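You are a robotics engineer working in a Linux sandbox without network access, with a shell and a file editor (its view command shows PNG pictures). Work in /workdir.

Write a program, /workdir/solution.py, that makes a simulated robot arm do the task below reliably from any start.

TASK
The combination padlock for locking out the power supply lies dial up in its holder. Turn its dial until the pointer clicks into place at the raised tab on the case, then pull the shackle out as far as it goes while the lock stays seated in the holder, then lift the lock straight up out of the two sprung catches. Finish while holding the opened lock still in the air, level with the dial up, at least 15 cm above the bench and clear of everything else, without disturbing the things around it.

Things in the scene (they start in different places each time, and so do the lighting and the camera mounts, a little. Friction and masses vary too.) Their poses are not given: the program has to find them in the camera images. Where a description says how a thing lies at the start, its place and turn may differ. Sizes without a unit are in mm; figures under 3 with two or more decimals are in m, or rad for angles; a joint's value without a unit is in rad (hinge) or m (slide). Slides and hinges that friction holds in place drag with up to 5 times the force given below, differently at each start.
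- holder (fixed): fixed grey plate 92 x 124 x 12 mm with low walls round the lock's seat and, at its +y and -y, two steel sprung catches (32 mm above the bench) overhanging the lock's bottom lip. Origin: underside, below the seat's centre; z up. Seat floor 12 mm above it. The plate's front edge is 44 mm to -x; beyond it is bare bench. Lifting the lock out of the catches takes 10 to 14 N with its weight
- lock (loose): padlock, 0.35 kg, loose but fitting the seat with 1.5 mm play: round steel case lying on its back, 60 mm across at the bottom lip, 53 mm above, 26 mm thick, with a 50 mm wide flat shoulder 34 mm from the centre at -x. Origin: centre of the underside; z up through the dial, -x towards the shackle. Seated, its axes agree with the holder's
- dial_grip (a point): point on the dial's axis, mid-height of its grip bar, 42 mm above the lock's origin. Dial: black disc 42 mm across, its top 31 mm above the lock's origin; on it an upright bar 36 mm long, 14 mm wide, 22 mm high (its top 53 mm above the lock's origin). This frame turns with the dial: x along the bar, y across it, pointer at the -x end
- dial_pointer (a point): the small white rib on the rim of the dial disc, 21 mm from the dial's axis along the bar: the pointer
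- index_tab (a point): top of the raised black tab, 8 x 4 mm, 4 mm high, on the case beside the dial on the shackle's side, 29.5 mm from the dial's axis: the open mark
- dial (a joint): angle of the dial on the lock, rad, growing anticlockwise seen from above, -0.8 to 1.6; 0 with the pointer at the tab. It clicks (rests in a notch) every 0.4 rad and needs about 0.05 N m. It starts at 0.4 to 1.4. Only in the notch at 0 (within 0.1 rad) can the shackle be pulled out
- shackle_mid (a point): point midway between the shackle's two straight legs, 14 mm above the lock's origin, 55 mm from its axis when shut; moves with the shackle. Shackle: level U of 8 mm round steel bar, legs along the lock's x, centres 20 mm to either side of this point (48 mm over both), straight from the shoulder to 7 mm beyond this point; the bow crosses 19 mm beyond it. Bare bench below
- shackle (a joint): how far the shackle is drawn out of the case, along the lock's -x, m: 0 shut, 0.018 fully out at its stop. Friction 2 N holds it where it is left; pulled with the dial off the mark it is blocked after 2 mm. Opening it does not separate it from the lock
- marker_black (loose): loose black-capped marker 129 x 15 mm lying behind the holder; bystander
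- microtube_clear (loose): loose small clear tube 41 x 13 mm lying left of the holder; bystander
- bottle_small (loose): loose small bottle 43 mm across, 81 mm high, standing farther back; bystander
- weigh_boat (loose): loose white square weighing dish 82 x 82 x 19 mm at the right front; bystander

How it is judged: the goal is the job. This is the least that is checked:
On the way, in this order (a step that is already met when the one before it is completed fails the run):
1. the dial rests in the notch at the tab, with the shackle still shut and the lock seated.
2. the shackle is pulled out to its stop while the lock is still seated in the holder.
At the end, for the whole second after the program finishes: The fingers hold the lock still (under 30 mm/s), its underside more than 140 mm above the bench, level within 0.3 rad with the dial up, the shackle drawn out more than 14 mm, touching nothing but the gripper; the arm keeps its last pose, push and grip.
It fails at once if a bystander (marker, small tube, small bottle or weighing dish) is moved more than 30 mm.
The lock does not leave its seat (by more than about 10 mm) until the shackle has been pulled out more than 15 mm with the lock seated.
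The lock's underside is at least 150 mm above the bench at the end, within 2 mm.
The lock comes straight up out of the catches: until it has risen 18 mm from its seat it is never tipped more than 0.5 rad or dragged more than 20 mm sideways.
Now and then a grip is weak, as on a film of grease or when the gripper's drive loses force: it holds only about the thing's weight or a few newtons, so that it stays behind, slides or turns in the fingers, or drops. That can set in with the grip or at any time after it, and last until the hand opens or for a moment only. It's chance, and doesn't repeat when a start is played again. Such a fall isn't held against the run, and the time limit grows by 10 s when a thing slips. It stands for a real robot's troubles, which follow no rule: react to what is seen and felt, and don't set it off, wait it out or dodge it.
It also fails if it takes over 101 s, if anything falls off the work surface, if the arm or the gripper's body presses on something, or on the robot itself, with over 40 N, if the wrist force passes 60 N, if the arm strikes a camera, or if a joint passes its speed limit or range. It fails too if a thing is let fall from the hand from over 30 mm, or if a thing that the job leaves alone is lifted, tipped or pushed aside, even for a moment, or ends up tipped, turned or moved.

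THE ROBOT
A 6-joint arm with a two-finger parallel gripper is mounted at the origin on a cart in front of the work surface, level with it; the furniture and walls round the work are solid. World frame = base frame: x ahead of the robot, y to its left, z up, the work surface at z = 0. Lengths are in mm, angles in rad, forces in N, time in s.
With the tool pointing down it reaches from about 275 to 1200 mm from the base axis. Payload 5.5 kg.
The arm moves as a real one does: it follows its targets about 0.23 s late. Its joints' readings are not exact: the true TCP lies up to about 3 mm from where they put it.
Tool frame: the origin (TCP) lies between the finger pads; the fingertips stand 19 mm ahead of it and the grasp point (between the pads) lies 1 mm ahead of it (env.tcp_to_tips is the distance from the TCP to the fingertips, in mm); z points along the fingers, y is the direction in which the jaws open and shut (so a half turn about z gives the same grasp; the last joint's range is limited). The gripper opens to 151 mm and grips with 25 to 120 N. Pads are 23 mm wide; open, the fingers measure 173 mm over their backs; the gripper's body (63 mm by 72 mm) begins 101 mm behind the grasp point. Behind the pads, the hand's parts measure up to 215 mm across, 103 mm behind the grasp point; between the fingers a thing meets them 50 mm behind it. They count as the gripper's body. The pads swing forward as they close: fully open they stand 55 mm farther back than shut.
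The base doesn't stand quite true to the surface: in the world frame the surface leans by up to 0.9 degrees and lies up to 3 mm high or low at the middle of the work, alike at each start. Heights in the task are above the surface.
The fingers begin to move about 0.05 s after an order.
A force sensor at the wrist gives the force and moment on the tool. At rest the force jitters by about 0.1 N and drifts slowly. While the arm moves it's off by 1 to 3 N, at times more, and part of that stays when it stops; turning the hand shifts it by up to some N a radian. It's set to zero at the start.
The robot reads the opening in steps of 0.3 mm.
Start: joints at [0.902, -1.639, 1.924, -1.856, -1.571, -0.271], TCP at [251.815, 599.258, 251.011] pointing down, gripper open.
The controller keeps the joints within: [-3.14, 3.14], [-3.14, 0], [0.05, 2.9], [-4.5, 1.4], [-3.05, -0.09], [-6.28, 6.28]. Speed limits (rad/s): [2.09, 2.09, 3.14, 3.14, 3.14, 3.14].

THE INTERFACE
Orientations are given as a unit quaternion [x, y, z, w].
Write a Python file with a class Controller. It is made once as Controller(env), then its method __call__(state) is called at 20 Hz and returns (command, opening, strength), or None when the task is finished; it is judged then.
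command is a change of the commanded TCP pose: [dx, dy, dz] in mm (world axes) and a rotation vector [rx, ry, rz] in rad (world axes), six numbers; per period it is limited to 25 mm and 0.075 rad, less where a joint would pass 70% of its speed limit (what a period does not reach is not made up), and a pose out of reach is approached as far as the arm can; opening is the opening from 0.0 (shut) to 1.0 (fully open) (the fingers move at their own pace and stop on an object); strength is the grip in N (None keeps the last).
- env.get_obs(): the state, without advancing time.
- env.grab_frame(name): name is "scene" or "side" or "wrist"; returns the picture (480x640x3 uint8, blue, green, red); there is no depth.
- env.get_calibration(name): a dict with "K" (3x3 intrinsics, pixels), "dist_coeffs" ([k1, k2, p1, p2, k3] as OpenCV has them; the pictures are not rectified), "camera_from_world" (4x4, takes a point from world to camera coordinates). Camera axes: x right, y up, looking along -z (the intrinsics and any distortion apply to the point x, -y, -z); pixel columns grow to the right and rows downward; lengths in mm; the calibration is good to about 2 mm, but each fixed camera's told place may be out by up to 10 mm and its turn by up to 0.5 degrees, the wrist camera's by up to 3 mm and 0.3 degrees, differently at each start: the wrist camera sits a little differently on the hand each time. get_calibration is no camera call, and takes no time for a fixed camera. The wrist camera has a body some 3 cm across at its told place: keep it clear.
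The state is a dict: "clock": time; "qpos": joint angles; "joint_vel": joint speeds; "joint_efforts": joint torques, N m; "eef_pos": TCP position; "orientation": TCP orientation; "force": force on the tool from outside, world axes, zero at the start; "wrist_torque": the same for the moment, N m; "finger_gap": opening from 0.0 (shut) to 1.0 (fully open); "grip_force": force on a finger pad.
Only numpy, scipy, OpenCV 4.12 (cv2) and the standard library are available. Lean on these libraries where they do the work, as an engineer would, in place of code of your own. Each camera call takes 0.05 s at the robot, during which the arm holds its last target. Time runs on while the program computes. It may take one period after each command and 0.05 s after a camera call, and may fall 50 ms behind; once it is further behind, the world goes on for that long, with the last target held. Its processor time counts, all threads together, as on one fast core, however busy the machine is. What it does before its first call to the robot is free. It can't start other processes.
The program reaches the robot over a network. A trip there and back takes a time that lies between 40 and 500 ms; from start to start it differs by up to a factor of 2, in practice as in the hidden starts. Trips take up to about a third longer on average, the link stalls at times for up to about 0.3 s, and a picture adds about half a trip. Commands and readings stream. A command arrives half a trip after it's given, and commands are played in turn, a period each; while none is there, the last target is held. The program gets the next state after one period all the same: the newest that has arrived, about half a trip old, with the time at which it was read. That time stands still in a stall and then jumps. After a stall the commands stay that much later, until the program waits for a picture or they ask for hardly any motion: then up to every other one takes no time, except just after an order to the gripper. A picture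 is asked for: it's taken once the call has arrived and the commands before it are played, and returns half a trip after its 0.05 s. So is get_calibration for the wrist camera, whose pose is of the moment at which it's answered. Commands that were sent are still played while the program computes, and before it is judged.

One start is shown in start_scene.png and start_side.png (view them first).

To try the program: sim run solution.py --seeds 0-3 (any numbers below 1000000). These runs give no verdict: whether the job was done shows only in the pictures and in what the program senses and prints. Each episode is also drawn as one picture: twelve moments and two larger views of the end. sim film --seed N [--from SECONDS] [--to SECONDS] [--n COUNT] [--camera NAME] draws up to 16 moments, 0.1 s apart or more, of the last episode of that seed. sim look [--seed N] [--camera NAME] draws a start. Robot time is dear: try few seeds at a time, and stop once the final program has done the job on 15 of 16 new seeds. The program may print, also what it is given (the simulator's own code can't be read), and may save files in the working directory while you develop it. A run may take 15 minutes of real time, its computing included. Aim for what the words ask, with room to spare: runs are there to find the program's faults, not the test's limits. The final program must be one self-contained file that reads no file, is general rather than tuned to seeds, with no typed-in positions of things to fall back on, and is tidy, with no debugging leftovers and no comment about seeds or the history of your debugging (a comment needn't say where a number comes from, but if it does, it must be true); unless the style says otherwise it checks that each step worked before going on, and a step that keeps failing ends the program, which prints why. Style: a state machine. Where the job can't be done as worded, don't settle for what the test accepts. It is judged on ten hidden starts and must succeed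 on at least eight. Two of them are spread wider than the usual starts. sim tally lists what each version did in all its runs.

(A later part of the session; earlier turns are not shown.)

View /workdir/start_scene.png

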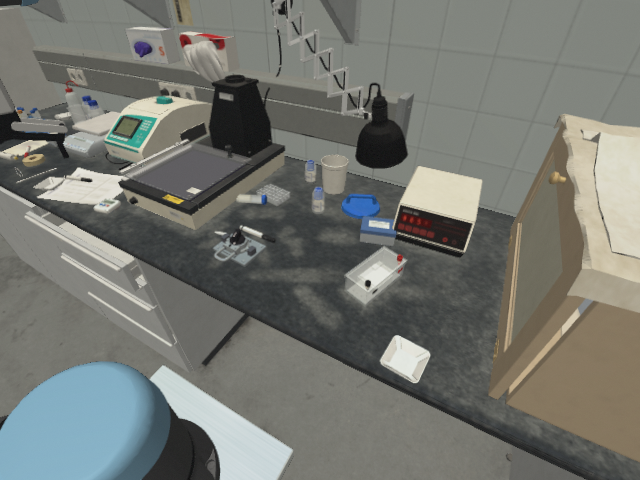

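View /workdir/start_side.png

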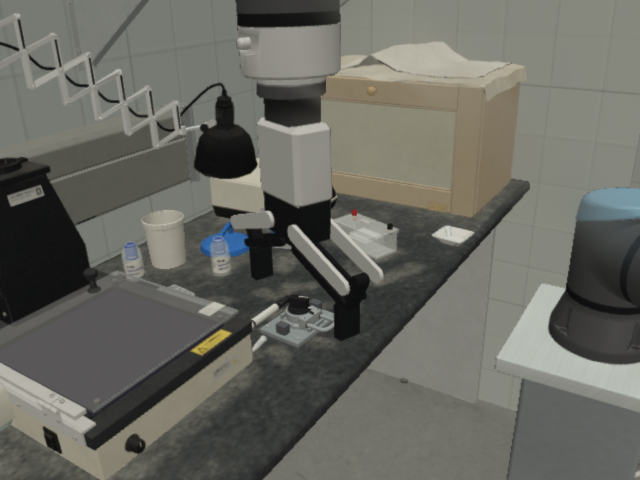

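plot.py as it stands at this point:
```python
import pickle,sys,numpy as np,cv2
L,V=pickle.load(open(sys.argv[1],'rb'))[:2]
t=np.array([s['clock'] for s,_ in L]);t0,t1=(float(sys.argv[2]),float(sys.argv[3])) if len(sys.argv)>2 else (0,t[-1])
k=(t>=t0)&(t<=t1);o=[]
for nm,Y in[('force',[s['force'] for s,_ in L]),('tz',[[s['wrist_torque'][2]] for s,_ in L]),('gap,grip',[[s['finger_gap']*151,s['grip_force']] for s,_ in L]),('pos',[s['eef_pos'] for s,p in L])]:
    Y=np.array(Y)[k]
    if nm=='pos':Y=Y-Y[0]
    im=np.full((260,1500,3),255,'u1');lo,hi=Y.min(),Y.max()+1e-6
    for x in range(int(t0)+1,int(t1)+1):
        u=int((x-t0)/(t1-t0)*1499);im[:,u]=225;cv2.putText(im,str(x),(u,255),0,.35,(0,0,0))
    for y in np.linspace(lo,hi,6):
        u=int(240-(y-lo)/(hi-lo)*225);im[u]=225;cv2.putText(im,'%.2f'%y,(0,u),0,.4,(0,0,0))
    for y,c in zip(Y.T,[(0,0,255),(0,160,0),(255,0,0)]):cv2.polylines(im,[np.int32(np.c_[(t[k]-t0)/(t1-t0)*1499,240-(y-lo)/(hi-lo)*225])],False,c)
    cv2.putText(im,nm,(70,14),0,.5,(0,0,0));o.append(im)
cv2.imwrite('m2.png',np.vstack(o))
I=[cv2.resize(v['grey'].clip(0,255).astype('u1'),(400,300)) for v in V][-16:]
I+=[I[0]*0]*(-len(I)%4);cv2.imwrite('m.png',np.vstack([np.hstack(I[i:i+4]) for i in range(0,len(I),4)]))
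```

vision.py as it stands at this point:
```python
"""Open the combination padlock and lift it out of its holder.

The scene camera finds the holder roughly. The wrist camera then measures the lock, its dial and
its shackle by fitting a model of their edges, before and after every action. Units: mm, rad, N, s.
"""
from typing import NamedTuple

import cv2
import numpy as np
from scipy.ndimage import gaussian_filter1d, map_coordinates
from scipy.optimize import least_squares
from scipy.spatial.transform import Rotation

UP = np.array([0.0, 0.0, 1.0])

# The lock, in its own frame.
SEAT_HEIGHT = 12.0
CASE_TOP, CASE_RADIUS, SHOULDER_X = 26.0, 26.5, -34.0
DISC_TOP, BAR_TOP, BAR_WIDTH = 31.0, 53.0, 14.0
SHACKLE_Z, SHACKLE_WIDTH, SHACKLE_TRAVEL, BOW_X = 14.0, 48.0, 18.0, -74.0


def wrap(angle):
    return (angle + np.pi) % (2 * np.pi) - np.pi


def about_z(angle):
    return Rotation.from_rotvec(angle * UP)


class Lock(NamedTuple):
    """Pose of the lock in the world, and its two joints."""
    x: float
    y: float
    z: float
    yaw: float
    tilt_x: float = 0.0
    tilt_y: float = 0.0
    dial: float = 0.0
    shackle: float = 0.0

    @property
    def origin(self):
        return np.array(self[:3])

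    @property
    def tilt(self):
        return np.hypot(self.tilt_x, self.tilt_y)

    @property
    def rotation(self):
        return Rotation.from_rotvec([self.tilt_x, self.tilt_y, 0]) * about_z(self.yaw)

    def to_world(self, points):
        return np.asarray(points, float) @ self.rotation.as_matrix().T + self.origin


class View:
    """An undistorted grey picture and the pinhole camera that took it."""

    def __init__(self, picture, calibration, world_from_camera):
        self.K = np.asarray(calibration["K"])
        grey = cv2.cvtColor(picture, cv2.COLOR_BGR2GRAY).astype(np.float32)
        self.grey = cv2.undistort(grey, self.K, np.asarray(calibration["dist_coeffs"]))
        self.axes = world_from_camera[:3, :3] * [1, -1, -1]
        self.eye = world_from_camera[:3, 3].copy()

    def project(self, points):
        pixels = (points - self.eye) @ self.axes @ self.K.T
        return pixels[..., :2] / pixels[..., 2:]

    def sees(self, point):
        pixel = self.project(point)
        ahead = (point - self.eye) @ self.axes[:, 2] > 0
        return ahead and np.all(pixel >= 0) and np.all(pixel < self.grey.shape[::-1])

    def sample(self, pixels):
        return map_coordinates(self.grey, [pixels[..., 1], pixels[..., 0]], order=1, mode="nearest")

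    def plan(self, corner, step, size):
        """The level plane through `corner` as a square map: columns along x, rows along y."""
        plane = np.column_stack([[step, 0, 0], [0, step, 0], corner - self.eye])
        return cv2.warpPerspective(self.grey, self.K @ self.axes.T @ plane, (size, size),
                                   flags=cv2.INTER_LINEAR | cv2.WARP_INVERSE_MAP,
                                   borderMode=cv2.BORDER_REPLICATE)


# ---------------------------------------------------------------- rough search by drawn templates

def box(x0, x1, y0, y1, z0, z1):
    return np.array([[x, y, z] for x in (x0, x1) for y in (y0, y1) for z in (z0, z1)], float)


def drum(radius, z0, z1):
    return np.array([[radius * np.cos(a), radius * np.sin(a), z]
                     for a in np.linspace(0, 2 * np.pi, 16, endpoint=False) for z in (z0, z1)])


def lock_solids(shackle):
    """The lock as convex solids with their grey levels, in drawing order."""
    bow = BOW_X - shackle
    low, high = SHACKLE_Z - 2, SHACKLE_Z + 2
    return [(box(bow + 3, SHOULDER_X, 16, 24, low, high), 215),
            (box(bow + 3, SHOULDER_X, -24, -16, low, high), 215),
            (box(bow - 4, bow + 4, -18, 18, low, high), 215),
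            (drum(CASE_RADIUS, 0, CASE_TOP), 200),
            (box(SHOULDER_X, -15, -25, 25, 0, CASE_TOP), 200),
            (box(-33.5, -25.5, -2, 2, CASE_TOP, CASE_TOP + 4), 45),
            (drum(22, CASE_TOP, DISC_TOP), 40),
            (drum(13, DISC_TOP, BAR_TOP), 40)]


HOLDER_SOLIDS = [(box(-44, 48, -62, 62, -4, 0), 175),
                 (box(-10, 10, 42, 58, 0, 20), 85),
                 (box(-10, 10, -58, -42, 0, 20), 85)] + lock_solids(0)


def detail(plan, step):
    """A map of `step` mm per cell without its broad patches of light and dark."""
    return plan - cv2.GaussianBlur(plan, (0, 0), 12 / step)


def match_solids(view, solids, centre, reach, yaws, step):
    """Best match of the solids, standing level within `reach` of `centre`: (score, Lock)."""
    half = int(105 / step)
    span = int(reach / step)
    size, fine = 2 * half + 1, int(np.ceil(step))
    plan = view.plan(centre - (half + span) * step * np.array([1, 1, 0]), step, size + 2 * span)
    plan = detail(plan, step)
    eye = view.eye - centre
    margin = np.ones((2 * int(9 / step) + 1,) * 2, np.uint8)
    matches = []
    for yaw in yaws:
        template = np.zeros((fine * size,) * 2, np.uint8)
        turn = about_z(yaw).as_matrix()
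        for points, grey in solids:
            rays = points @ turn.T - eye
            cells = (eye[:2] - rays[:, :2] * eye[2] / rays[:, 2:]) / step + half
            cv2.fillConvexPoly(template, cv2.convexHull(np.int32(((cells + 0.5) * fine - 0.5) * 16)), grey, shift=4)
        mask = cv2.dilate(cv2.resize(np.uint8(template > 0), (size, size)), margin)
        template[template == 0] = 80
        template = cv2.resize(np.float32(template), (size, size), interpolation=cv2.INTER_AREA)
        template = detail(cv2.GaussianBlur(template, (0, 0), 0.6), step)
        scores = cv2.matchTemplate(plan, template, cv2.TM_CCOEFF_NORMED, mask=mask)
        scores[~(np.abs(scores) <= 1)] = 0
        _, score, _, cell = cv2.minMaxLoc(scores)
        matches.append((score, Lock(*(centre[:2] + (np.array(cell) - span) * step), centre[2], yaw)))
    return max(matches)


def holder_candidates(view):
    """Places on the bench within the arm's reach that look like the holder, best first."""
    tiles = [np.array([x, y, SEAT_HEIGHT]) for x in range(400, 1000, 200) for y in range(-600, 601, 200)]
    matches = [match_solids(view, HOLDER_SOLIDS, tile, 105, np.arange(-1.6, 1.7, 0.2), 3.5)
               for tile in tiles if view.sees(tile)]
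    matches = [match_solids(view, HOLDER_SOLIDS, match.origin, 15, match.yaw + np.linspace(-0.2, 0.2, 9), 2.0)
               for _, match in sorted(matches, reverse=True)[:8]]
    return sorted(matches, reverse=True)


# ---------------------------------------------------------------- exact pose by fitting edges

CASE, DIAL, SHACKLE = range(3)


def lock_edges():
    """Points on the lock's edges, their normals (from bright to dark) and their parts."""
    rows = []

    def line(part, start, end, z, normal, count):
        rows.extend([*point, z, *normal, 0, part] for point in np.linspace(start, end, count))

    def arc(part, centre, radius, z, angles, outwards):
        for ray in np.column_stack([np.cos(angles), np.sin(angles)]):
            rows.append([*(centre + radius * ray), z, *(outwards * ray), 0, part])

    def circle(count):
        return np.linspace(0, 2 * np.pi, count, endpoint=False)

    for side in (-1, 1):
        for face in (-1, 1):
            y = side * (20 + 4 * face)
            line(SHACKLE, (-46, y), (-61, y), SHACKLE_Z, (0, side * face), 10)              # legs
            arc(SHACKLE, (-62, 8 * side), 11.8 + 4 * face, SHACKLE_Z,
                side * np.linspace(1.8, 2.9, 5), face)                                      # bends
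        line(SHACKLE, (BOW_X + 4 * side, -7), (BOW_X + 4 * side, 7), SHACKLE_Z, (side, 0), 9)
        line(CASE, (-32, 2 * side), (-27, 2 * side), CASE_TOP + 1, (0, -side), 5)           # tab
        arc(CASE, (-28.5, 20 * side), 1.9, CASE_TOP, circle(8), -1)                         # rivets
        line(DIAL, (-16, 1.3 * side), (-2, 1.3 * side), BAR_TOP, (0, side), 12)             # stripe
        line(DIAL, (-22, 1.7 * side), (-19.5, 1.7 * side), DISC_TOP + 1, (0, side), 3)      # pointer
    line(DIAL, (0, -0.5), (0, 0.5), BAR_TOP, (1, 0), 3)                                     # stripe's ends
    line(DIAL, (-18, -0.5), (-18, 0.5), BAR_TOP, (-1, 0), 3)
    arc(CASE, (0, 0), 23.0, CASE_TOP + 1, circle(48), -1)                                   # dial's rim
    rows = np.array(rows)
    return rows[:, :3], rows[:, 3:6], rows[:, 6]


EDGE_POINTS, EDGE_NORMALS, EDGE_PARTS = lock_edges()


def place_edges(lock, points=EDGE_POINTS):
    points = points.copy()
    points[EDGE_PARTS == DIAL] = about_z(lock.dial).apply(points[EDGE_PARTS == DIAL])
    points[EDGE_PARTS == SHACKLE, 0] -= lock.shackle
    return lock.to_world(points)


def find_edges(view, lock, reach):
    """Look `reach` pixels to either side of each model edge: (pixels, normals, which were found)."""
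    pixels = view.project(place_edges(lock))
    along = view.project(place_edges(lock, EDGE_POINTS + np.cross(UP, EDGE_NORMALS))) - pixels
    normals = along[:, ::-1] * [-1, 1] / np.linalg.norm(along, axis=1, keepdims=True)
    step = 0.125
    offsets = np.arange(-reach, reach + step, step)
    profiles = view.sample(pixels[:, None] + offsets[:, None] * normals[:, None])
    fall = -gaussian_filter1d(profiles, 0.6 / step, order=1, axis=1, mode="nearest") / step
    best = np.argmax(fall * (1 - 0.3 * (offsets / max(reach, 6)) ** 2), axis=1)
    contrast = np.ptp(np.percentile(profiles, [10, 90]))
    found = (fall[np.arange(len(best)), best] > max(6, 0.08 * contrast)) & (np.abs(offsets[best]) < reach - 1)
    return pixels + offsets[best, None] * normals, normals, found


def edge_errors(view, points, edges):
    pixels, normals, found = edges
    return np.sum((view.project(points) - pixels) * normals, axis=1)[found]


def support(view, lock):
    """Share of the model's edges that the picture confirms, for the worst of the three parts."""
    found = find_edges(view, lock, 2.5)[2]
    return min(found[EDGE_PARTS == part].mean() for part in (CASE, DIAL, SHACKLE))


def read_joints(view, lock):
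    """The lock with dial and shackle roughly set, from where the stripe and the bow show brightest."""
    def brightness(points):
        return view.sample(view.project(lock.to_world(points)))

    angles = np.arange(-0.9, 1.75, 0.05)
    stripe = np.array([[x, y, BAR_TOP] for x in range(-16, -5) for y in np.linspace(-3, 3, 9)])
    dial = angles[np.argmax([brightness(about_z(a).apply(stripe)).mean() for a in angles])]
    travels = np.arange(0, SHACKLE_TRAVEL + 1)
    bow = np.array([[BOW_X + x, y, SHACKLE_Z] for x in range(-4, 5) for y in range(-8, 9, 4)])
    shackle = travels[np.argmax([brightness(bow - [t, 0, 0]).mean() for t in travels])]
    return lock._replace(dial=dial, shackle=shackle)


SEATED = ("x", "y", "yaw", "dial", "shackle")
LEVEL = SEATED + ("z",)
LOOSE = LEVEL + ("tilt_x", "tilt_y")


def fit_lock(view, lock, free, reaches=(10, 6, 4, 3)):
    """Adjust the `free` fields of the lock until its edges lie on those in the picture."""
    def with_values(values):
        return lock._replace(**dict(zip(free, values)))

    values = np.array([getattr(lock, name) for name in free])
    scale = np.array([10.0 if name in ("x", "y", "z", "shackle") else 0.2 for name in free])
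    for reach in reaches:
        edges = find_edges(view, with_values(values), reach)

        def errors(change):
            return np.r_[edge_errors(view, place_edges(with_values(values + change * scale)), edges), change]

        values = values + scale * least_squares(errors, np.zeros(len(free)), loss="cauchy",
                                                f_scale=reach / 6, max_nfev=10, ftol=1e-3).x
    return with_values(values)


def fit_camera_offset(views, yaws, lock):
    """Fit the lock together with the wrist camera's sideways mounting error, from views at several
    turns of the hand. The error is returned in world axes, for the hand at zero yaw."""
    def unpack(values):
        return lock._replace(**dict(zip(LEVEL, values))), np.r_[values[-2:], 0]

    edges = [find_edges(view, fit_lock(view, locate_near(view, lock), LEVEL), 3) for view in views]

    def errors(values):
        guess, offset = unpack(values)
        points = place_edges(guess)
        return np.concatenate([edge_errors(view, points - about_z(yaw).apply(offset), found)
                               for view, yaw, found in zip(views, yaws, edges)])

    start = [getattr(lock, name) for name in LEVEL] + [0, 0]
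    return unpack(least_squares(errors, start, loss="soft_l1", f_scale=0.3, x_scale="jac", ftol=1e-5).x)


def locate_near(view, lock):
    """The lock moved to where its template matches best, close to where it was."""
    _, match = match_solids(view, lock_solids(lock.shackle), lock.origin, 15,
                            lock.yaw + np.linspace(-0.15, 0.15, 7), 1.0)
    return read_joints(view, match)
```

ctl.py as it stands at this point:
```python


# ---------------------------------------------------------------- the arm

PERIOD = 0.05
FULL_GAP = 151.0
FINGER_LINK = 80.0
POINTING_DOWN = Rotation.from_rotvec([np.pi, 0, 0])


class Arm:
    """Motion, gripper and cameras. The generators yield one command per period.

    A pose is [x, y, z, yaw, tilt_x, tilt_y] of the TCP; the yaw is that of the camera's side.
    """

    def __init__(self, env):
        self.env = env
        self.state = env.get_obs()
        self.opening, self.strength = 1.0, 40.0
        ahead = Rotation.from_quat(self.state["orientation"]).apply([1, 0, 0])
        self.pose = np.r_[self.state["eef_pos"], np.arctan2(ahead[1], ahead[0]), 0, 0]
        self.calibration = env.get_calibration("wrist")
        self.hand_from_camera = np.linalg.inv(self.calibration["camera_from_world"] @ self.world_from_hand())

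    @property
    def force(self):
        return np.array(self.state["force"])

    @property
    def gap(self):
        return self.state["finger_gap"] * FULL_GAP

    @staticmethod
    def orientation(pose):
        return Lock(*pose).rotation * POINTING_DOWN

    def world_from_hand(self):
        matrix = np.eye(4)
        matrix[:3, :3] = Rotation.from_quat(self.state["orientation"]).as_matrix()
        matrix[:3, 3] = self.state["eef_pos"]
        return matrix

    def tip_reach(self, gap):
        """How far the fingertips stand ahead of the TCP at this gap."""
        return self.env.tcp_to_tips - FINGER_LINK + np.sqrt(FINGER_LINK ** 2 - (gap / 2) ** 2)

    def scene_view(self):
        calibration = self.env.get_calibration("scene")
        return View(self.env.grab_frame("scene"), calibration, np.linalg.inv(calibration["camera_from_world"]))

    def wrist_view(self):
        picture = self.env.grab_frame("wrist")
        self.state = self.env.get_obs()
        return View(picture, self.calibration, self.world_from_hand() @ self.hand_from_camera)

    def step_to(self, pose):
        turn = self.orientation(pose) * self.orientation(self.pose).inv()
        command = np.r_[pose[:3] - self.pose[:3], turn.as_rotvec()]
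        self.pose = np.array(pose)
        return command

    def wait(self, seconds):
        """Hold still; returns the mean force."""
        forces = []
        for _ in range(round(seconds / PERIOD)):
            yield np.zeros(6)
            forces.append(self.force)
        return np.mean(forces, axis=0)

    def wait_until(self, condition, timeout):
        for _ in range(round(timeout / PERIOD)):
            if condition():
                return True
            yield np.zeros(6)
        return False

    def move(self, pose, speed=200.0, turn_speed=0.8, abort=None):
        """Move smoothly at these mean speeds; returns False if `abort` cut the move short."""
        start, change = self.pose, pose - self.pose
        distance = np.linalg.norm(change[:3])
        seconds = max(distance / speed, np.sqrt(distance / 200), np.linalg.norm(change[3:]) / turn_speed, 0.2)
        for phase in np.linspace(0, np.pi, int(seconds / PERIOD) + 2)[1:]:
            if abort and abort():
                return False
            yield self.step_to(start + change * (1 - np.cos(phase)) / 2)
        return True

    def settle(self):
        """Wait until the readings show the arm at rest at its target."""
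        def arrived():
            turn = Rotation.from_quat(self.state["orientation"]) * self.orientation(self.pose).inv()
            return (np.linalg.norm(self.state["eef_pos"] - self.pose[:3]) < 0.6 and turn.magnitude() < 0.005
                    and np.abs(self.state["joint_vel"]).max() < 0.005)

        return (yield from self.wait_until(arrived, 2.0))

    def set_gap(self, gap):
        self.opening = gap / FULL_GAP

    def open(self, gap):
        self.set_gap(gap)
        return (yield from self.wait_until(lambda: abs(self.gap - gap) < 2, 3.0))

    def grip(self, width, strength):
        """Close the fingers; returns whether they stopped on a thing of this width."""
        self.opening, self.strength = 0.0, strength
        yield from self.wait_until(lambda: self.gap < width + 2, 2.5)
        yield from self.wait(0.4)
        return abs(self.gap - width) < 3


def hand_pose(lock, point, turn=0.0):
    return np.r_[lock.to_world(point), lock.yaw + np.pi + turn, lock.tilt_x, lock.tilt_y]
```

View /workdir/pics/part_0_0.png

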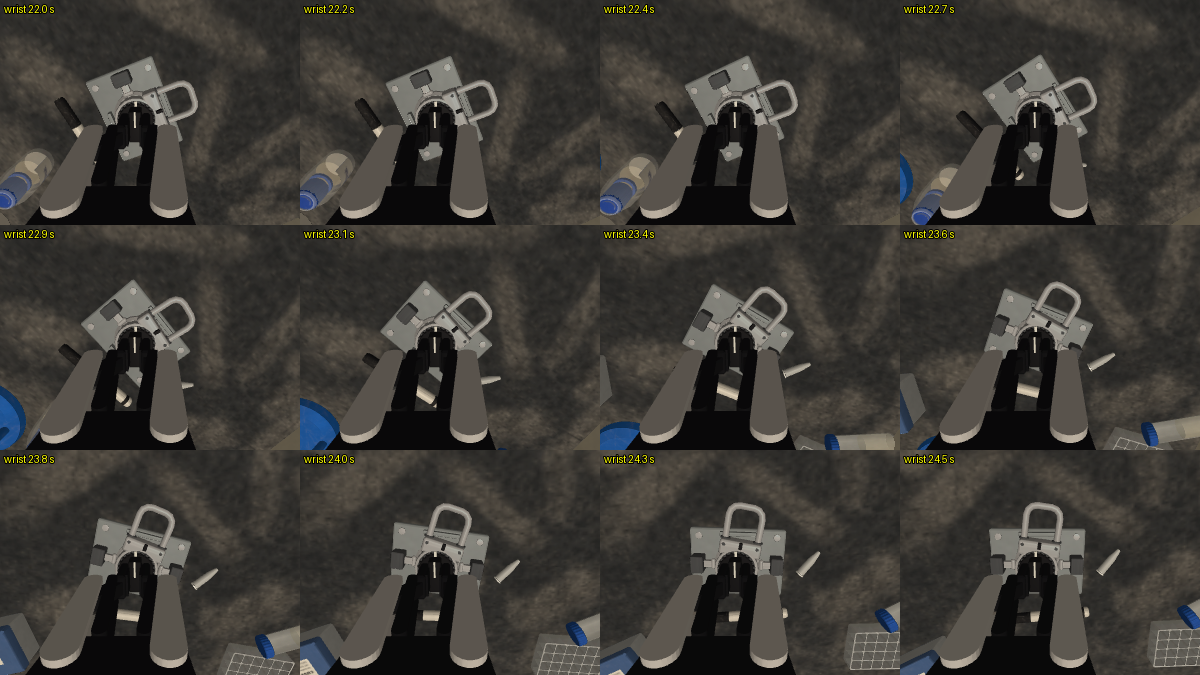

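```bash
cd /workdir; python3 - <<'E'
s=open('vision.py').read()
a=s.index('def read_joints');b=s.index('SEATED = ')
s=s[:a]+'''def read_joints(view, lock):
    """The lock with dial and shackle roughly set, from where stripe and bow stand out as bright ridges."""
    def ridge(points, flank):
        profile = view.sample(view.project(lock.to_world(points))).mean(axis=1)
        return np.max(profile[flank:-flank] - np.maximum(profile[:-2 * flank], profile[2 * flank:]))

    stripe = np.array([[[x, y, BAR_TOP] for x in range(-16, -1)] for y in range(-5, 6)])
    bow = np.array([[[BOW_X + x, y, SHACKLE_Z] for y in range(-8, 9, 2)] for x in range(-5, 6)])
    dial = max(np.arange(-0.9, 1.75, 0.04), key=lambda angle: ridge(stripe @ about_z(-angle).as_matrix(), 3))
    shackle = max(np.arange(SHACKLE_TRAVEL + 1), key=lambda travel: ridge(bow - [travel, 0, 0], 5))
    return lock._replace(dial=dial, shackle=shackle)


'''+s[b:]
a=s.index('def fit_camera_offset')
s=s[:a]+'''def track_lock(view, guesses, free):
    """The best fit starting near one of the guesses, or None if the picture confirms none."""
    fits = []
    for guess in guesses:
        _, match = match_solids(view, lock_solids(guess.shackle), guess.origin, 15,
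                                guess.yaw + np.linspace(-0.24, 0.24, 9), 1.0)
        lock = fit_lock(view, read_joints(view, match), free)
        lock = fit_lock(view, read_joints(view, lock), free, reaches=(6, 3))
        fits.append((support(view, lock), lock))
        if fits[-1][0] > 0.75:
            break
    share, lock = max(fits)
    return lock if share > 0.45 else None


def search_lock(view, last):
    """Look for the lock lying dial up, at any turn, around the place where it last lay."""
    matches = [match_solids(view, lock_solids(last.shackle), last.origin, 130, [yaw], 2.0)
               for yaw in np.arange(-np.pi, np.pi, 0.15)]
    guesses = [match for _, match in sorted(matches, reverse=True)[:4]]
    return track_lock(view, guesses, LOOSE)


def fit_camera_offset(sightings):
    """Fit the lock together with the wrist camera's sideways mounting error, from sightings
    (view, yaw of the hand, lock as seen). The error is in world axes, for the hand at zero yaw."""
    lock = sightings[-1][2]
    edges = [(view, about_z(yaw), find_edges(view, seen, 3)) for view, yaw, seen in sightings]

    def unpack(values):
        return lock._replace(**dict(zip(LEVEL, values))), np.r_[values[-2:], 0]

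    def errors(values):
        guess, offset = unpack(values)
        points = place_edges(guess)
        return np.concatenate([edge_errors(view, points - turn.apply(offset), found)
                               for view, turn, found in edges])

    start = [getattr(lock, name) for name in LEVEL] + [0, 0]
    return unpack(least_squares(errors, start, loss="soft_l1", f_scale=0.3, x_scale="jac", ftol=1e-5).x)
'''
c=open('ctl.py').read()
a=c.index('    def settle');b=c.index('    def set_gap')
c=c[:a]+'''    def creep(self, change, seconds, until):
        """Move at a steady speed; returns whether `until` came true on the way."""
        steps = int(seconds / PERIOD) + 1
        for _ in range(steps):
            if until():
                return True
            yield self.step_to(self.pose + change / steps)
        return False

    def settle(self, timeout=2.5):
        """Wait until the readings show the arm at rest at its target, allowing for its give."""
        def arrived():
            turn = Rotation.from_quat(self.state["orientation"]) * self.orientation(self.pose).inv()
            give = 1 + 0.5 * np.linalg.norm(self.force)
            return (np.linalg.norm(self.state["eef_pos"] - self.pose[:3]) < 0.6 * give
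                    and turn.magnitude() < 0.01 and np.abs(self.state["joint_vel"]).max() < 0.006)

        return (yield from self.wait_until(arrived, timeout))

    def go(self, pose):
        """Move through free space and come to rest."""
        yield from self.move(pose)
        if not (yield from self.settle(timeout=5.0)):
            raise Failure("the arm does not reach its target")

'''+c[b:]
a=c.index('    def open(')
c=c[:a]+'''    def open(self, gap):
        self.set_gap(gap)
        if not (yield from self.wait_until(lambda: abs(self.gap - gap) < 3, 6.0)):
            raise Failure("the fingers do not open")

    def grip(self, width, strength):
        """Close the fingers; returns whether they press on a thing of this width."""
        self.opening, self.strength = 0.0, strength
        yield from self.wait_until(lambda: self.gap < width + 2, 2.5)
        yield from self.wait(0.3)
        yield from self.wait_until(self.pressing, 0.5)
        self.gripped_gap = self.gap
        return -6 < self.gap - width < 2 and self.pressing()

    def pressing(self):
        return self.state["grip_force"] > 0.5 * self.strength

    def grip_shifted(self):
        return abs(self.gap - self.gripped_gap) > 4

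    def force_guard(self, limit):
        """A test of whether the force has changed by more than `limit` from what it is now."""
        before = self.force
        return lambda: np.linalg.norm(self.force - before) > limit


# ---------------------------------------------------------------- the job

HOVER = 88.0            # TCP above the lock's origin: even shut fingers clear the dial's bar
SURVEY = 210.0
SURVEY_REACH = 680.0    # places farther from the base are looked at from this far out
FINAL_HEIGHT = 185.0    # of the lock's underside
CATCH_CLEARANCE = 24.0
DIAL_TOLERANCE = 0.055
MAX_TRIES = 5


class Grasp(NamedTuple):
    """A grasp on the lock: where the fingertips go in the lock's frame, and how they close."""
    x: float
    tips_z: float
    width: float
    approach_gap: float
    strength: float


BAR_GRASP = Grasp(0.0, DISC_TOP + 5, BAR_WIDTH, 36.0, 50.0)
SHACKLE_GRASP = Grasp(-58.0, 4.0, SHACKLE_WIDTH, 68.0, 40.0)
CASE_GRASP = Grasp((SHOULDER_X + CASE_RADIUS) / 2, 12.0, CASE_RADIUS - SHOULDER_X, 78.0, 70.0)


def hand_pose(lock, x, z, turn=0.0):
    """Arm pose with the TCP at (x, 0, z) of the lock; unturned, the camera is on the shackle's side."""
    return np.r_[lock.to_world([x, 0, z]), lock.yaw + np.pi + turn, lock.tilt_x, lock.tilt_y]


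def shift(offset=(0, 0, 0), yaw=0.0):
    return np.r_[offset, yaw, 0, 0]


class Controller:
    """State machine. Each state is a generator that yields commands and returns the next state."""

    def __init__(self, env):
        self.arm = Arm(env)
        self.candidates = []
        self.seat = None        # the lock as first measured, in its seat
        self.lock = None        # the lock where it last lay
        self.held = None        # the lock as last seen after lifting
        self.grasp = None
        self.grasp_pose = None
        self.commands = self.run()

    def __call__(self, state):
        self.arm.state = state
        command = next(self.commands, None)
        return None if command is None else (command, self.arm.opening, self.arm.strength)

    def run(self):
        state, tries = self.find_holder, Counter()
        try:
            while state:
                tries[state] += 1
                if tries[state] > MAX_TRIES and state != self.inspect:
                    raise Failure(f"no success in {MAX_TRIES} tries")
                state = yield from state()
        except Failure as failure:
            print(f"Gave up in {state.__name__}: {failure}")
        else:
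            print(f"Done: lock {self.held.z:.0f} mm up, tilted {self.held.tilt:.2f} rad, "
                  f"shackle {self.held.shackle:.1f} mm out")

    # States

    def find_holder(self):
        yield from self.arm.settle()
        self.candidates = holder_candidates(self.arm.scene_view())
        return self.survey

    def survey(self):
        """Check the best remaining candidate from high above."""
        if not self.candidates:
            raise Failure("the holder is nowhere to be seen")
        guess = self.candidates[0]
        self.candidates = [other for other in self.candidates if np.linalg.norm(other.origin - guess.origin) > 40]
        pose = hand_pose(guess, 0, SURVEY, -0.6)
        pose[:2] *= min(1, SURVEY_REACH / np.linalg.norm(pose[:2]))
        yield from self.arm.go(pose)
        view = self.arm.wrist_view()
        _, match = match_solids(view, HOLDER_SOLIDS, guess.origin, 80, guess.yaw + np.linspace(-0.5, 0.5, 11), 2.0)
        self.lock = track_lock(view, [match], SEATED)
        return self.calibrate if self.lock else self.survey

    def calibrate(self):
        """Look from two sides, which shows up the error in the wrist camera's told place."""
        sightings = []
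        for turn in (self.lock.dial - 1.7, self.lock.dial):
            yield from self.arm.go(hand_pose(self.lock, 0, HOVER, turn))
            view = self.arm.wrist_view()
            seen = track_lock(view, [self.lock], LEVEL)
            if not seen:
                return self.calibrate
            sightings.append((view, self.arm.pose[3], seen))
        lock, offset = fit_camera_offset(sightings)
        if np.linalg.norm(offset) > 10 or abs(lock.z - SEAT_HEIGHT) > 15:
            return self.calibrate
        self.arm.hand_from_camera[:3, 3] += POINTING_DOWN.apply(offset)
        self.seat = self.lock = lock
        return self.next_action()

    def turn_dial(self):
        """Turn until the pointer is at the tab. The lock twists in its seat, so look and correct."""
        arm = self.arm
        if not (yield from self.take(BAR_GRASP, self.lock.dial)):
            return self.inspect
        overloaded = arm.force_guard(30)
        for _ in range(4):
            before = self.lock.dial
            stopped = yield from arm.creep(shift(yaw=-before), abs(before) / 0.4,
                                           lambda: overloaded() or arm.grip_shifted())
            yield from arm.settle()
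            seen = None if stopped else track_lock(arm.wrist_view(), [self.lock], SEATED)
            if not seen:
                break
            self.lock = seen
            if not DIAL_TOLERANCE / 2 < abs(seen.dial) < 0.9 * abs(before):
                break
        return self.inspect

    def pull_shackle(self):
        """Square the lock in its seat, then draw the shackle until the force shows its stop."""
        arm = self.arm
        grasp = SHACKLE_GRASP._replace(x=SHACKLE_GRASP.x - self.lock.shackle)
        if not (yield from self.take(grasp, 0.0)):
            return self.inspect
        overloaded = arm.force_guard(28)

        def trouble():
            return overloaded() or arm.grip_shifted()

        outwards = self.seat.rotation.apply([-1, 0, 0])
        travel = SHACKLE_TRAVEL - self.lock.shackle
        square = hand_pose(self.seat, grasp.x, grasp.tips_z + arm.tip_reach(grasp.width))
        yield from arm.move(square, speed=12, abort=trouble)
        yield from arm.move(square + shift(travel * outwards), speed=10, abort=trouble)
        yield from arm.creep(shift(8 * outwards), 4.0,
                             lambda: trouble() or (self.free_force - arm.force) @ outwards > STOP_FORCE)
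        yield from arm.settle()
        self.lock = self.seat._replace(shackle=SHACKLE_TRAVEL)
        return self.inspect

    def inspect(self):
        """Let go, rise and see how far the job has come."""
        arm = self.arm
        yield from self.let_go()
        turn = np.clip(arm.pose[3] - np.pi - self.lock.yaw, -np.pi / 2, np.pi / 2)
        yield from arm.go(hand_pose(self.lock._replace(tilt_x=0, tilt_y=0), 0, HOVER, turn))
        yield from arm.open(FULL_GAP)
        view = arm.wrist_view()
        seen = track_lock(view, [self.lock, self.lock._replace(shackle=0)], LOOSE)
        if not seen:
            return self.search
        self.lock = seen
        if not self.seated():
            return self.grip_stray_lock
        self.lock = fit_lock(view, seen._replace(z=self.seat.z, tilt_x=0, tilt_y=0), SEATED, reaches=(6, 3))
        return self.next_action()

    def grip_case(self):
        """Grip between shoulder and back, one finger inside the shackle, clear of the catches."""
        gripped = yield from self.take(CASE_GRASP, -np.pi / 2)
        return self.unseat if gripped else self.inspect

    def grip_stray_lock(self):
        """Pick up a lock that has slipped and is not in its seat, by the bar, which stands clear."""
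        if self.lock.shackle < SHACKLE_TRAVEL - 3:
            raise Failure("the lock is out of its seat and its shackle is not out")
        if self.lock.tilt > 0.7:
            raise Failure("the lock lies too steeply to be gripped")
        heading = wrap(2 * (self.lock.yaw + self.lock.dial)) / 2
        gripped = yield from self.take(BAR_GRASP._replace(strength=CASE_GRASP.strength), heading - self.lock.yaw)
        return self.unseat if gripped else self.inspect

    def unseat(self):
        """Lift straight up out of the catches and see whether the lock came along."""
        arm = self.arm
        yield from arm.move(arm.pose + shift(CATCH_CLEARANCE * UP), speed=20,
                            abort=lambda: arm.grip_shifted() or arm.force[2] < -35)
        expected = yield from self.look_at_held()
        if self.held and self.firm() and abs(self.held.z - expected.z) < 5 and self.held.tilt < expected.tilt + 0.15:
            return self.lift
        return self.put_back

    def lift(self):
        """Raise the lock and check that it hangs level and does not slide."""
        arm = self.arm
        goal = np.r_[self.grasp_pose[:3] + (FINAL_HEIGHT - self.lock.z) * UP, self.grasp_pose[3], 0, 0]
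        yield from arm.move(goal, speed=100, abort=arm.grip_shifted)
        earlier = None
        for _ in range(4):
            yield from self.look_at_held()
            held = self.held
            if not (held and self.firm() and held.z > FINAL_HEIGHT - 20 and held.tilt < 0.2):
                break
            if earlier and np.linalg.norm(held.origin - earlier.origin) < 1.5:
                return None
            earlier = held
        return self.put_back

    def put_back(self):
        """After a slip, set down what is still in the fingers, so as to grip it afresh."""
        arm = self.arm

        def empty():
            return arm.gap < 5

        if not empty():
            lifted = arm.pose[2] - self.grasp_pose[2]
            height = min(lifted, self.held.z - self.lock.z) if self.held else lifted - (BAR_TOP - self.grasp.tips_z)
            if height > 2:
                down = self.grasp_pose + shift((lifted - height + 1) * UP)
                for above, speed in ((70, 100), (12, 30), (0, 10)):
                    if height > above:
                        yield from arm.move(down + shift(above * UP), speed,
                                            abort=lambda: empty() or arm.force[2] > 15)
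            if not self.held:
                rest = max(arm.pose[2] - self.grasp_pose[2], 0)
                yield from arm.creep(shift(-rest * UP), rest / 3, lambda: empty() or arm.force[2] > 2)
            yield from arm.settle()
        return self.search if empty() else self.inspect

    def search(self):
        """Find a lock that has fallen."""
        yield from self.let_go()
        yield from self.arm.go(np.r_[self.lock.x, self.lock.y, SURVEY, np.pi + self.seat.yaw - 0.6, 0, 0])
        seen = search_lock(self.arm.wrist_view(), self.lock)
        if not seen:
            raise Failure("the lock is not lying dial up near its holder")
        self.lock = seen
        return self.inspect

    # Parts that the states share

    def next_action(self):
        if self.lock.shackle > SHACKLE_TRAVEL - 0.9:
            return self.grip_case
        if abs(self.lock.dial) > DIAL_TOLERANCE and self.lock.shackle < 3:
            return self.turn_dial
        return self.pull_shackle

    def seated(self):
        return (np.linalg.norm(self.lock.origin - self.seat.origin) < 6 and self.lock.tilt < 0.1
                and abs(wrap(self.lock.yaw - self.seat.yaw)) < 0.35)

    def firm(self):
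        return self.arm.pressing() and not self.arm.grip_shifted()

    def take(self, grasp, turn):
        """Come down on a grasp and close; returns whether the fingers hold it."""
        arm = self.arm
        self.grasp = grasp
        self.grasp_pose = hand_pose(self.lock, grasp.x, grasp.tips_z + arm.tip_reach(grasp.width), turn)
        arm.set_gap(grasp.approach_gap)
        yield from arm.go(hand_pose(self.lock, grasp.x, HOVER, turn))
        yield from arm.open(grasp.approach_gap)
        self.free_force = arm.force
        blocked = arm.force_guard(8)
        yield from arm.move(self.grasp_pose, speed=35, abort=blocked)
        yield from arm.settle()
        return not blocked() and (yield from arm.grip(grasp.width, grasp.strength))

    def let_go(self):
        """Open the fingers and draw them back until they are clear of the lock."""
        arm = self.arm
        yield from arm.open(max(self.grasp.approach_gap, min(arm.gap, FULL_GAP)))
        back = arm.orientation(arm.pose).apply(-UP)
        distance = HOVER - (arm.pose[:3] - self.lock.origin) @ back
        if distance > 0:
            yield from arm.move(arm.pose + shift(distance * back), speed=80)
        arm.set_gap(FULL_GAP)

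    def look_at_held(self):
        """Measure the lifted lock into `self.held`; returns where it should be."""
        arm = self.arm
        yield from arm.settle()
        turn = arm.orientation(arm.pose) * arm.orientation(self.grasp_pose).inv()
        x, y, z = arm.pose[:3] + turn.apply(self.lock.origin - self.grasp_pose[:3])
        expected = self.lock._replace(x=x, y=y, z=z, tilt_x=arm.pose[4], tilt_y=arm.pose[5])
        slid = expected._replace(z=max(z - 25, self.lock.z))
        self.held = track_lock(arm.wrist_view(), [expected, slid], LOOSE)
        return expected
'''
c=c.replace('''class Arm:''','''class Failure(Exception):
    """The job cannot go on."""


class Arm:''').replace("1.0, 40.0\n","1.0, 40.0\n        self.gripped_gap = FULL_GAP\n")
c=c.replace("MAX_TRIES = 5","STOP_FORCE = 13.0       # more than the shackle's friction can be\nMAX_TRIES = 5").replace("        self.grasp_pose = None\n","        self.grasp_pose = None\n        self.free_force = None  # the force reading just before the last grasp\n")
a=c.index('    def wait(self');b=c.index('    def wait_until')
c=c[:a]+'''    def wait(self, seconds):
        yield from self.wait_until(lambda: False, seconds)

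'''+c[b:]
s=s.replace("from typing","from collections import Counter\nfrom typing").replace("    return sorted(matches, reverse=True)\n","    return [match for _, match in sorted(matches, reverse=True)]\n")
open('solution.py','w').write(s+c)
E
cat > dbg.py <<'E'


import pickle,time
np.set_printoptions(precision=3,suppress=True,linewidth=160)
_C=Controller;_V=[];_tl=track_lock;_wv=Arm.wrist_view
def track_lock(v,g,f):
    l=_tl(v,g,f);print('     ',None if l is None else (np.array(l),round(float(support(v,l)),2)));return l
def wv(s):
    v=_wv(s);_V.append(v);return v
Arm.wrist_view=wv
def wrapst(n):
    f=getattr(_C,n)
    def g(s):
        s.name=n;s.k=0;print('%.1f'%s.arm.state['clock'],n,'gap %.1f grip %.0f'%(s.arm.gap,s.arm.state['grip_force']),s.arm.force.round(1));return (yield from f(s))
    g.__name__=n;setattr(_C,n,g)
for n in 'survey calibrate turn_dial pull_shackle inspect grip_case grip_stray_lock unseat lift put_back search'.split():wrapst(n)
class Controller(_C):
    def __init__(s,env):
        super().__init__(env);s.log=[];_V.clear();s.name='';s.k=0
    def fault(s,c):return c
    def __call__(s,st):
        s.log.append((st,s.arm.pose.copy()));c=super().__call__(st);s.k+=1
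        if c is None:
            l=s.seat or Lock(0,0,0,0);f='data/r_%d_%d.pkl'%(l.x,l.y);print(f,'seat',np.array(l),'max tz',max(abs(x['wrist_torque'][2]) for x,_ in s.log).round(2))
            pickle.dump((s.log,[vars(v) for v in _V],tuple(l)),open(f,'wb'));return None
        return s.fault(c)
E
cat solution.py dbg.py > dev.py; sim run dev.py --seeds 1-4
```

```text
seed 1: ran (51.32 s, 2.73 s of it while the program computed)
  peaks (forces smoothed over 0.04 s; joint_speed as a share of its limit): {'wrist_N': 20.5, 'joint_speed': 0.54}
  printed:
    0.2 survey gap 151.1 grip 0 [ 0.   0.1 -0.1]
          (array([473.004, 227.704,  12.   ,   0.708,   0.   ,   0.   ,   0.805,   0.483]), 0.97)
    5.9 calibrate gap 151.1 grip 0 [-0.1  1.   0.2]
          (array([471.749, 226.948,  13.519,   0.707,   0.   ,   0.   ,   0.805,   0.236]), 0.89)
          (array([470.598, 232.823,  12.863,   0.702,   0.   ,   0.   ,   0.803,   0.173]), 0.92)
    11.9 turn_dial gap 151.1 grip 0 [-0.6  0.5  0.1]
          (array([469.415, 229.6  ,  13.39 ,   0.587,   0.   ,   0.   ,   0.121,   0.101]), 0.73)
          (array([469.369, 229.53 ,  13.39 ,   0.594,   0.   ,   0.   ,  -0.006,   0.133]), 0.72)
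    21.2 inspect gap 10.4 grip 51 [0.7 2.9 5.7]
          (array([469.541, 229.849,  12.627,   0.603,   0.001,  -0.001,  -0.003,   0.32 ]), 0.92)
    24.0 pull_shackle gap 151.1 grip 0 [-0.2  1.   0.1]
    33.6 inspect gap 45.5 grip 42 [ 8.8 10.7 -3.4]
          (array([468.033, 228.208,  12.607,   0.712,   0.   ,   0.   ,  -0.   ,  18.516]), 0.92)
    37.1 grip_case gap 151.1 grip 0 [-0.3  0.6  0.3]
    43.4 unseat gap 57.5 grip 73 [-1.8  1.2 13. ]
          (array([466.932, 228.837,  36.702,   0.715,   0.008,   0.009,  -0.   ,  18.189]), 0.56)
    45.8 lift gap 57.2 grip 77 [ 0.2  0.3 -3.8]
          (array([467.001, 228.863, 184.252,   0.715,   0.008,   0.009,   0.   ,  18.221]), 0.56)
          (array([467.028, 228.865, 184.173,   0.715,   0.008,   0.009,   0.001,  18.323]), 0.56)
    Done: lock 184 mm up, tilted 0.01 rad, shackle 18.3 mm out
    data/r_468_229.pkl seat [468.569 229.26   13.39    0.704   0.      0.      0.803   0.152] max tz 0.5
seed 2: ran (52.98 s, 2.84 s of it while the program computed)
  peaks (forces smoothed over 0.04 s; joint_speed as a share of its limit): {'wrist_N': 20.44, 'joint_speed': 0.4}
  printed:
    0.2 survey gap 151.1 grip 0 [-0.  -0.1  0.1]
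          (array([628.178, 134.021,  12.   ,  -0.016,   0.   ,   0.   ,   0.419,   0.26 ]), 0.97)
    6.3 calibrate gap 151.1 grip 0 [-0.2  0.3  0.2]
          (array([625.625, 131.644,  12.636,  -0.016,   0.   ,   0.   ,   0.418,   0.245]), 0.81)
          (array([627.186, 138.431,  11.111,  -0.017,   0.   ,   0.   ,   0.411,   0.552]), 0.92)
    12.8 turn_dial gap 151.1 grip 0 [-0.1  0.1  0.2]
          (array([623.989, 135.28 ,  12.082,  -0.127,   0.   ,   0.   ,   0.108,   0.351]), 0.73)
          (array([623.933, 135.27 ,  12.082,  -0.128,   0.   ,   0.   ,   0.001,   0.351]), 0.73)
    21.6 inspect gap 10.7 grip 51 [1.7 1.4 4.3]
          (array([624.817, 135.491,  11.078,  -0.117,   0.009,  -0.01 ,   0.002,   0.694]), 0.92)
    24.6 pull_shackle gap 151.1 grip 0 [-0.1 -0.   0.1]
    34.6 inspect gap 45.5 grip 42 [14.2 -0.2 -5.1]
          (array([622.375, 135.803,  11.212,  -0.011,   0.008,  -0.009,   0.002,  19.002]), 0.91)
    38.2 grip_case gap 151.1 grip 0 [-0.2  0.1  0. ]
    44.7 unseat gap 57.7 grip 75 [-0.3  0.1 10. ]
          (array([621.663, 136.726,  36.92 ,  -0.012,   0.009,  -0.008,   0.002,  18.343]), 0.55)
    47.2 lift gap 57.5 grip 77 [ 0.   0.1 -4.2]
          (array([621.648, 136.703, 185.491,  -0.011,   0.011,  -0.007,   0.003,  18.393]), 0.56)
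          (array([621.654, 136.699, 185.5  ,  -0.012,   0.011,  -0.007,   0.003,  18.412]), 0.56)
    Done: lock 185 mm up, tilted 0.01 rad, shackle 18.4 mm out
    data/r_623_135.pkl seat [623.234 135.519  12.082  -0.017   0.      0.      0.414   0.363] max tz 0.47
seed 3: ran (49.84 s, 2.79 s of it while the program computed)
  peaks (forces smoothed over 0.04 s; joint_speed as a share of its limit): {'wrist_N': 18.53, 'joint_speed': 0.39}
  printed:
    0.1 survey gap 151.1 grip 0 [-0. -0. -0.]
          (array([551.539,  57.415,  12.   ,  -0.329,   0.   ,   0.   ,   0.567,   0.907]), 0.99)
    6.1 calibrate gap 151.1 grip 0 [-0.3  0.1 -0.3]
          (array([550.065,  57.642,  13.959,  -0.331,   0.   ,   0.   ,   0.416,   0.713]), 0.89)
          (array([551.789,  60.484,  12.91 ,  -0.334,   0.   ,   0.   ,   0.407,   0.442]), 0.92)
    12.0 turn_dial gap 151.1 grip 0 [-0.3 -0.2 -0.3]
          (array([550.317,  59.639,  13.741,  -0.459,   0.   ,   0.   ,   0.131,   0.199]), 0.73)
          (array([550.203,  59.622,  13.741,  -0.45 ,   0.   ,   0.   ,  -0.006,   0.206]), 0.72)
    20.2 inspect gap 10.4 grip 51 [ 2.1 -0.2  4.3]
          (array([551.118,  59.214,  12.695,  -0.444,   0.002,  -0.01 ,  -0.003,   0.776]), 0.93)
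    22.8 pull_shackle gap 151.1 grip 0 [-0.   0.  -0.3]
    32.6 inspect gap 45.5 grip 42 [12.8 -4.1 -4.7]
          (array([548.495,  59.917,  12.602,  -0.325,   0.004,  -0.005,  -0.001,  18.795]), 0.91)
    36.0 grip_case gap 151.1 grip 0 [-0.4 -0.1 -0.1]
    42.1 unseat gap 57.5 grip 74 [-0.7  0.3 11.6]
          (array([548.265,  61.14 ,  37.003,  -0.322,   0.017,  -0.004,   0.001,  18.53 ]), 0.56)
    44.4 lift gap 57.2 grip 77 [-0.1  0.1 -3.9]
          (array([548.314,  61.231, 184.304,  -0.322,   0.019,  -0.004,  -0.001,  18.409]), 0.56)
          (array([548.318,  61.198, 184.414,  -0.323,   0.017,  -0.003,  -0.001,  18.366]), 0.56)
    Done: lock 184 mm up, tilted 0.02 rad, shackle 18.4 mm out
    data/r_549_59.pkl seat [549.517  59.737  13.741  -0.331   0.      0.      0.41    0.423] max tz 0.53
seed 4: ran (48.03 s, 2.72 s of it while the program computed)
  peaks (forces smoothed over 0.04 s; joint_speed as a share of its limit): {'wrist_N': 18.5, 'joint_speed': 0.39}
  printed:
    0.1 survey gap 151.1 grip 0 [ 0.  -0.1 -0.1]
          (array([560.495,  63.73 ,  12.   ,  -0.41 ,   0.   ,   0.   ,   0.658,  -0.057]), 0.97)
    6.0 calibrate gap 151.1 grip 0 [0.3 0.1 0. ]
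          (array([559.584,  63.563,  11.157,  -0.41 ,   0.   ,   0.   ,   0.659,   0.345]), 0.92)
          (array([560.886,  66.035,   9.705,  -0.416,   0.   ,   0.   ,   0.662,   0.336]), 0.91)
    11.6 turn_dial gap 151.1 grip 0 [0.6 0.2 0.1]
          (array([559.65 ,  65.175,  10.654,  -0.531,   0.   ,   0.   ,   0.126,   0.136]), 0.72)
          (array([559.552,  65.196,  10.654,  -0.524,   0.   ,   0.   ,  -0.003,   0.139]), 0.7)
    19.7 inspect gap 10.9 grip 51 [ 2.  -0.   4.3]
          (array([560.186,  64.85 ,   9.413,  -0.519,   0.007,  -0.003,  -0.003,   0.405]), 0.92)
    22.2 pull_shackle gap 151.1 grip 0 [0.4 0.  0. ]
    31.6 inspect gap 45.5 grip 42 [13.  -5.4 -5. ]
          (array([558.036,  65.582,   9.578,  -0.404,   0.004,  -0.008,  -0.001,  18.743]), 0.92)
    34.7 grip_case gap 151.1 grip 0 [ 0.3  0.  -0. ]
    40.7 unseat gap 57.7 grip 73 [ 0.5 -1.3 13.5]
          (array([557.892,  66.678,  32.899,  -0.399,   0.02 ,  -0.01 ,  -0.001,  18.846]), 0.54)
    42.9 lift gap 57.5 grip 77 [ 0.2 -0.2 -3.6]
          (array([557.859,  66.624, 183.819,  -0.402,   0.015,  -0.005,  -0.001,  18.347]), 0.54)
          (array([557.856,  66.622, 183.932,  -0.402,   0.014,  -0.004,  -0.001,  18.284]), 0.54)
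    Done: lock 184 mm up, tilted 0.01 rad, shackle 18.3 mm out
    data/r_558_65.pkl seat [558.925  65.285  10.654  -0.411   0.      0.      0.66    0.228] max tz 0.48
seed 1 drawn, picture: /workdir/pics/film_7_1.png
seed 2 drawn, picture: /workdir/pics/film_7_2.png
seed 3 drawn, picture: /workdir/pics/film_7_3.png
seed 4 drawn, picture: /workdir/pics/film_7_4.png
4 run
```

View /workdir/pics/film_7_2.png

```bash
cd /workdir; python3 plot.py data/r_623_135.pkl 14 53
```

View /workdir/m2.png

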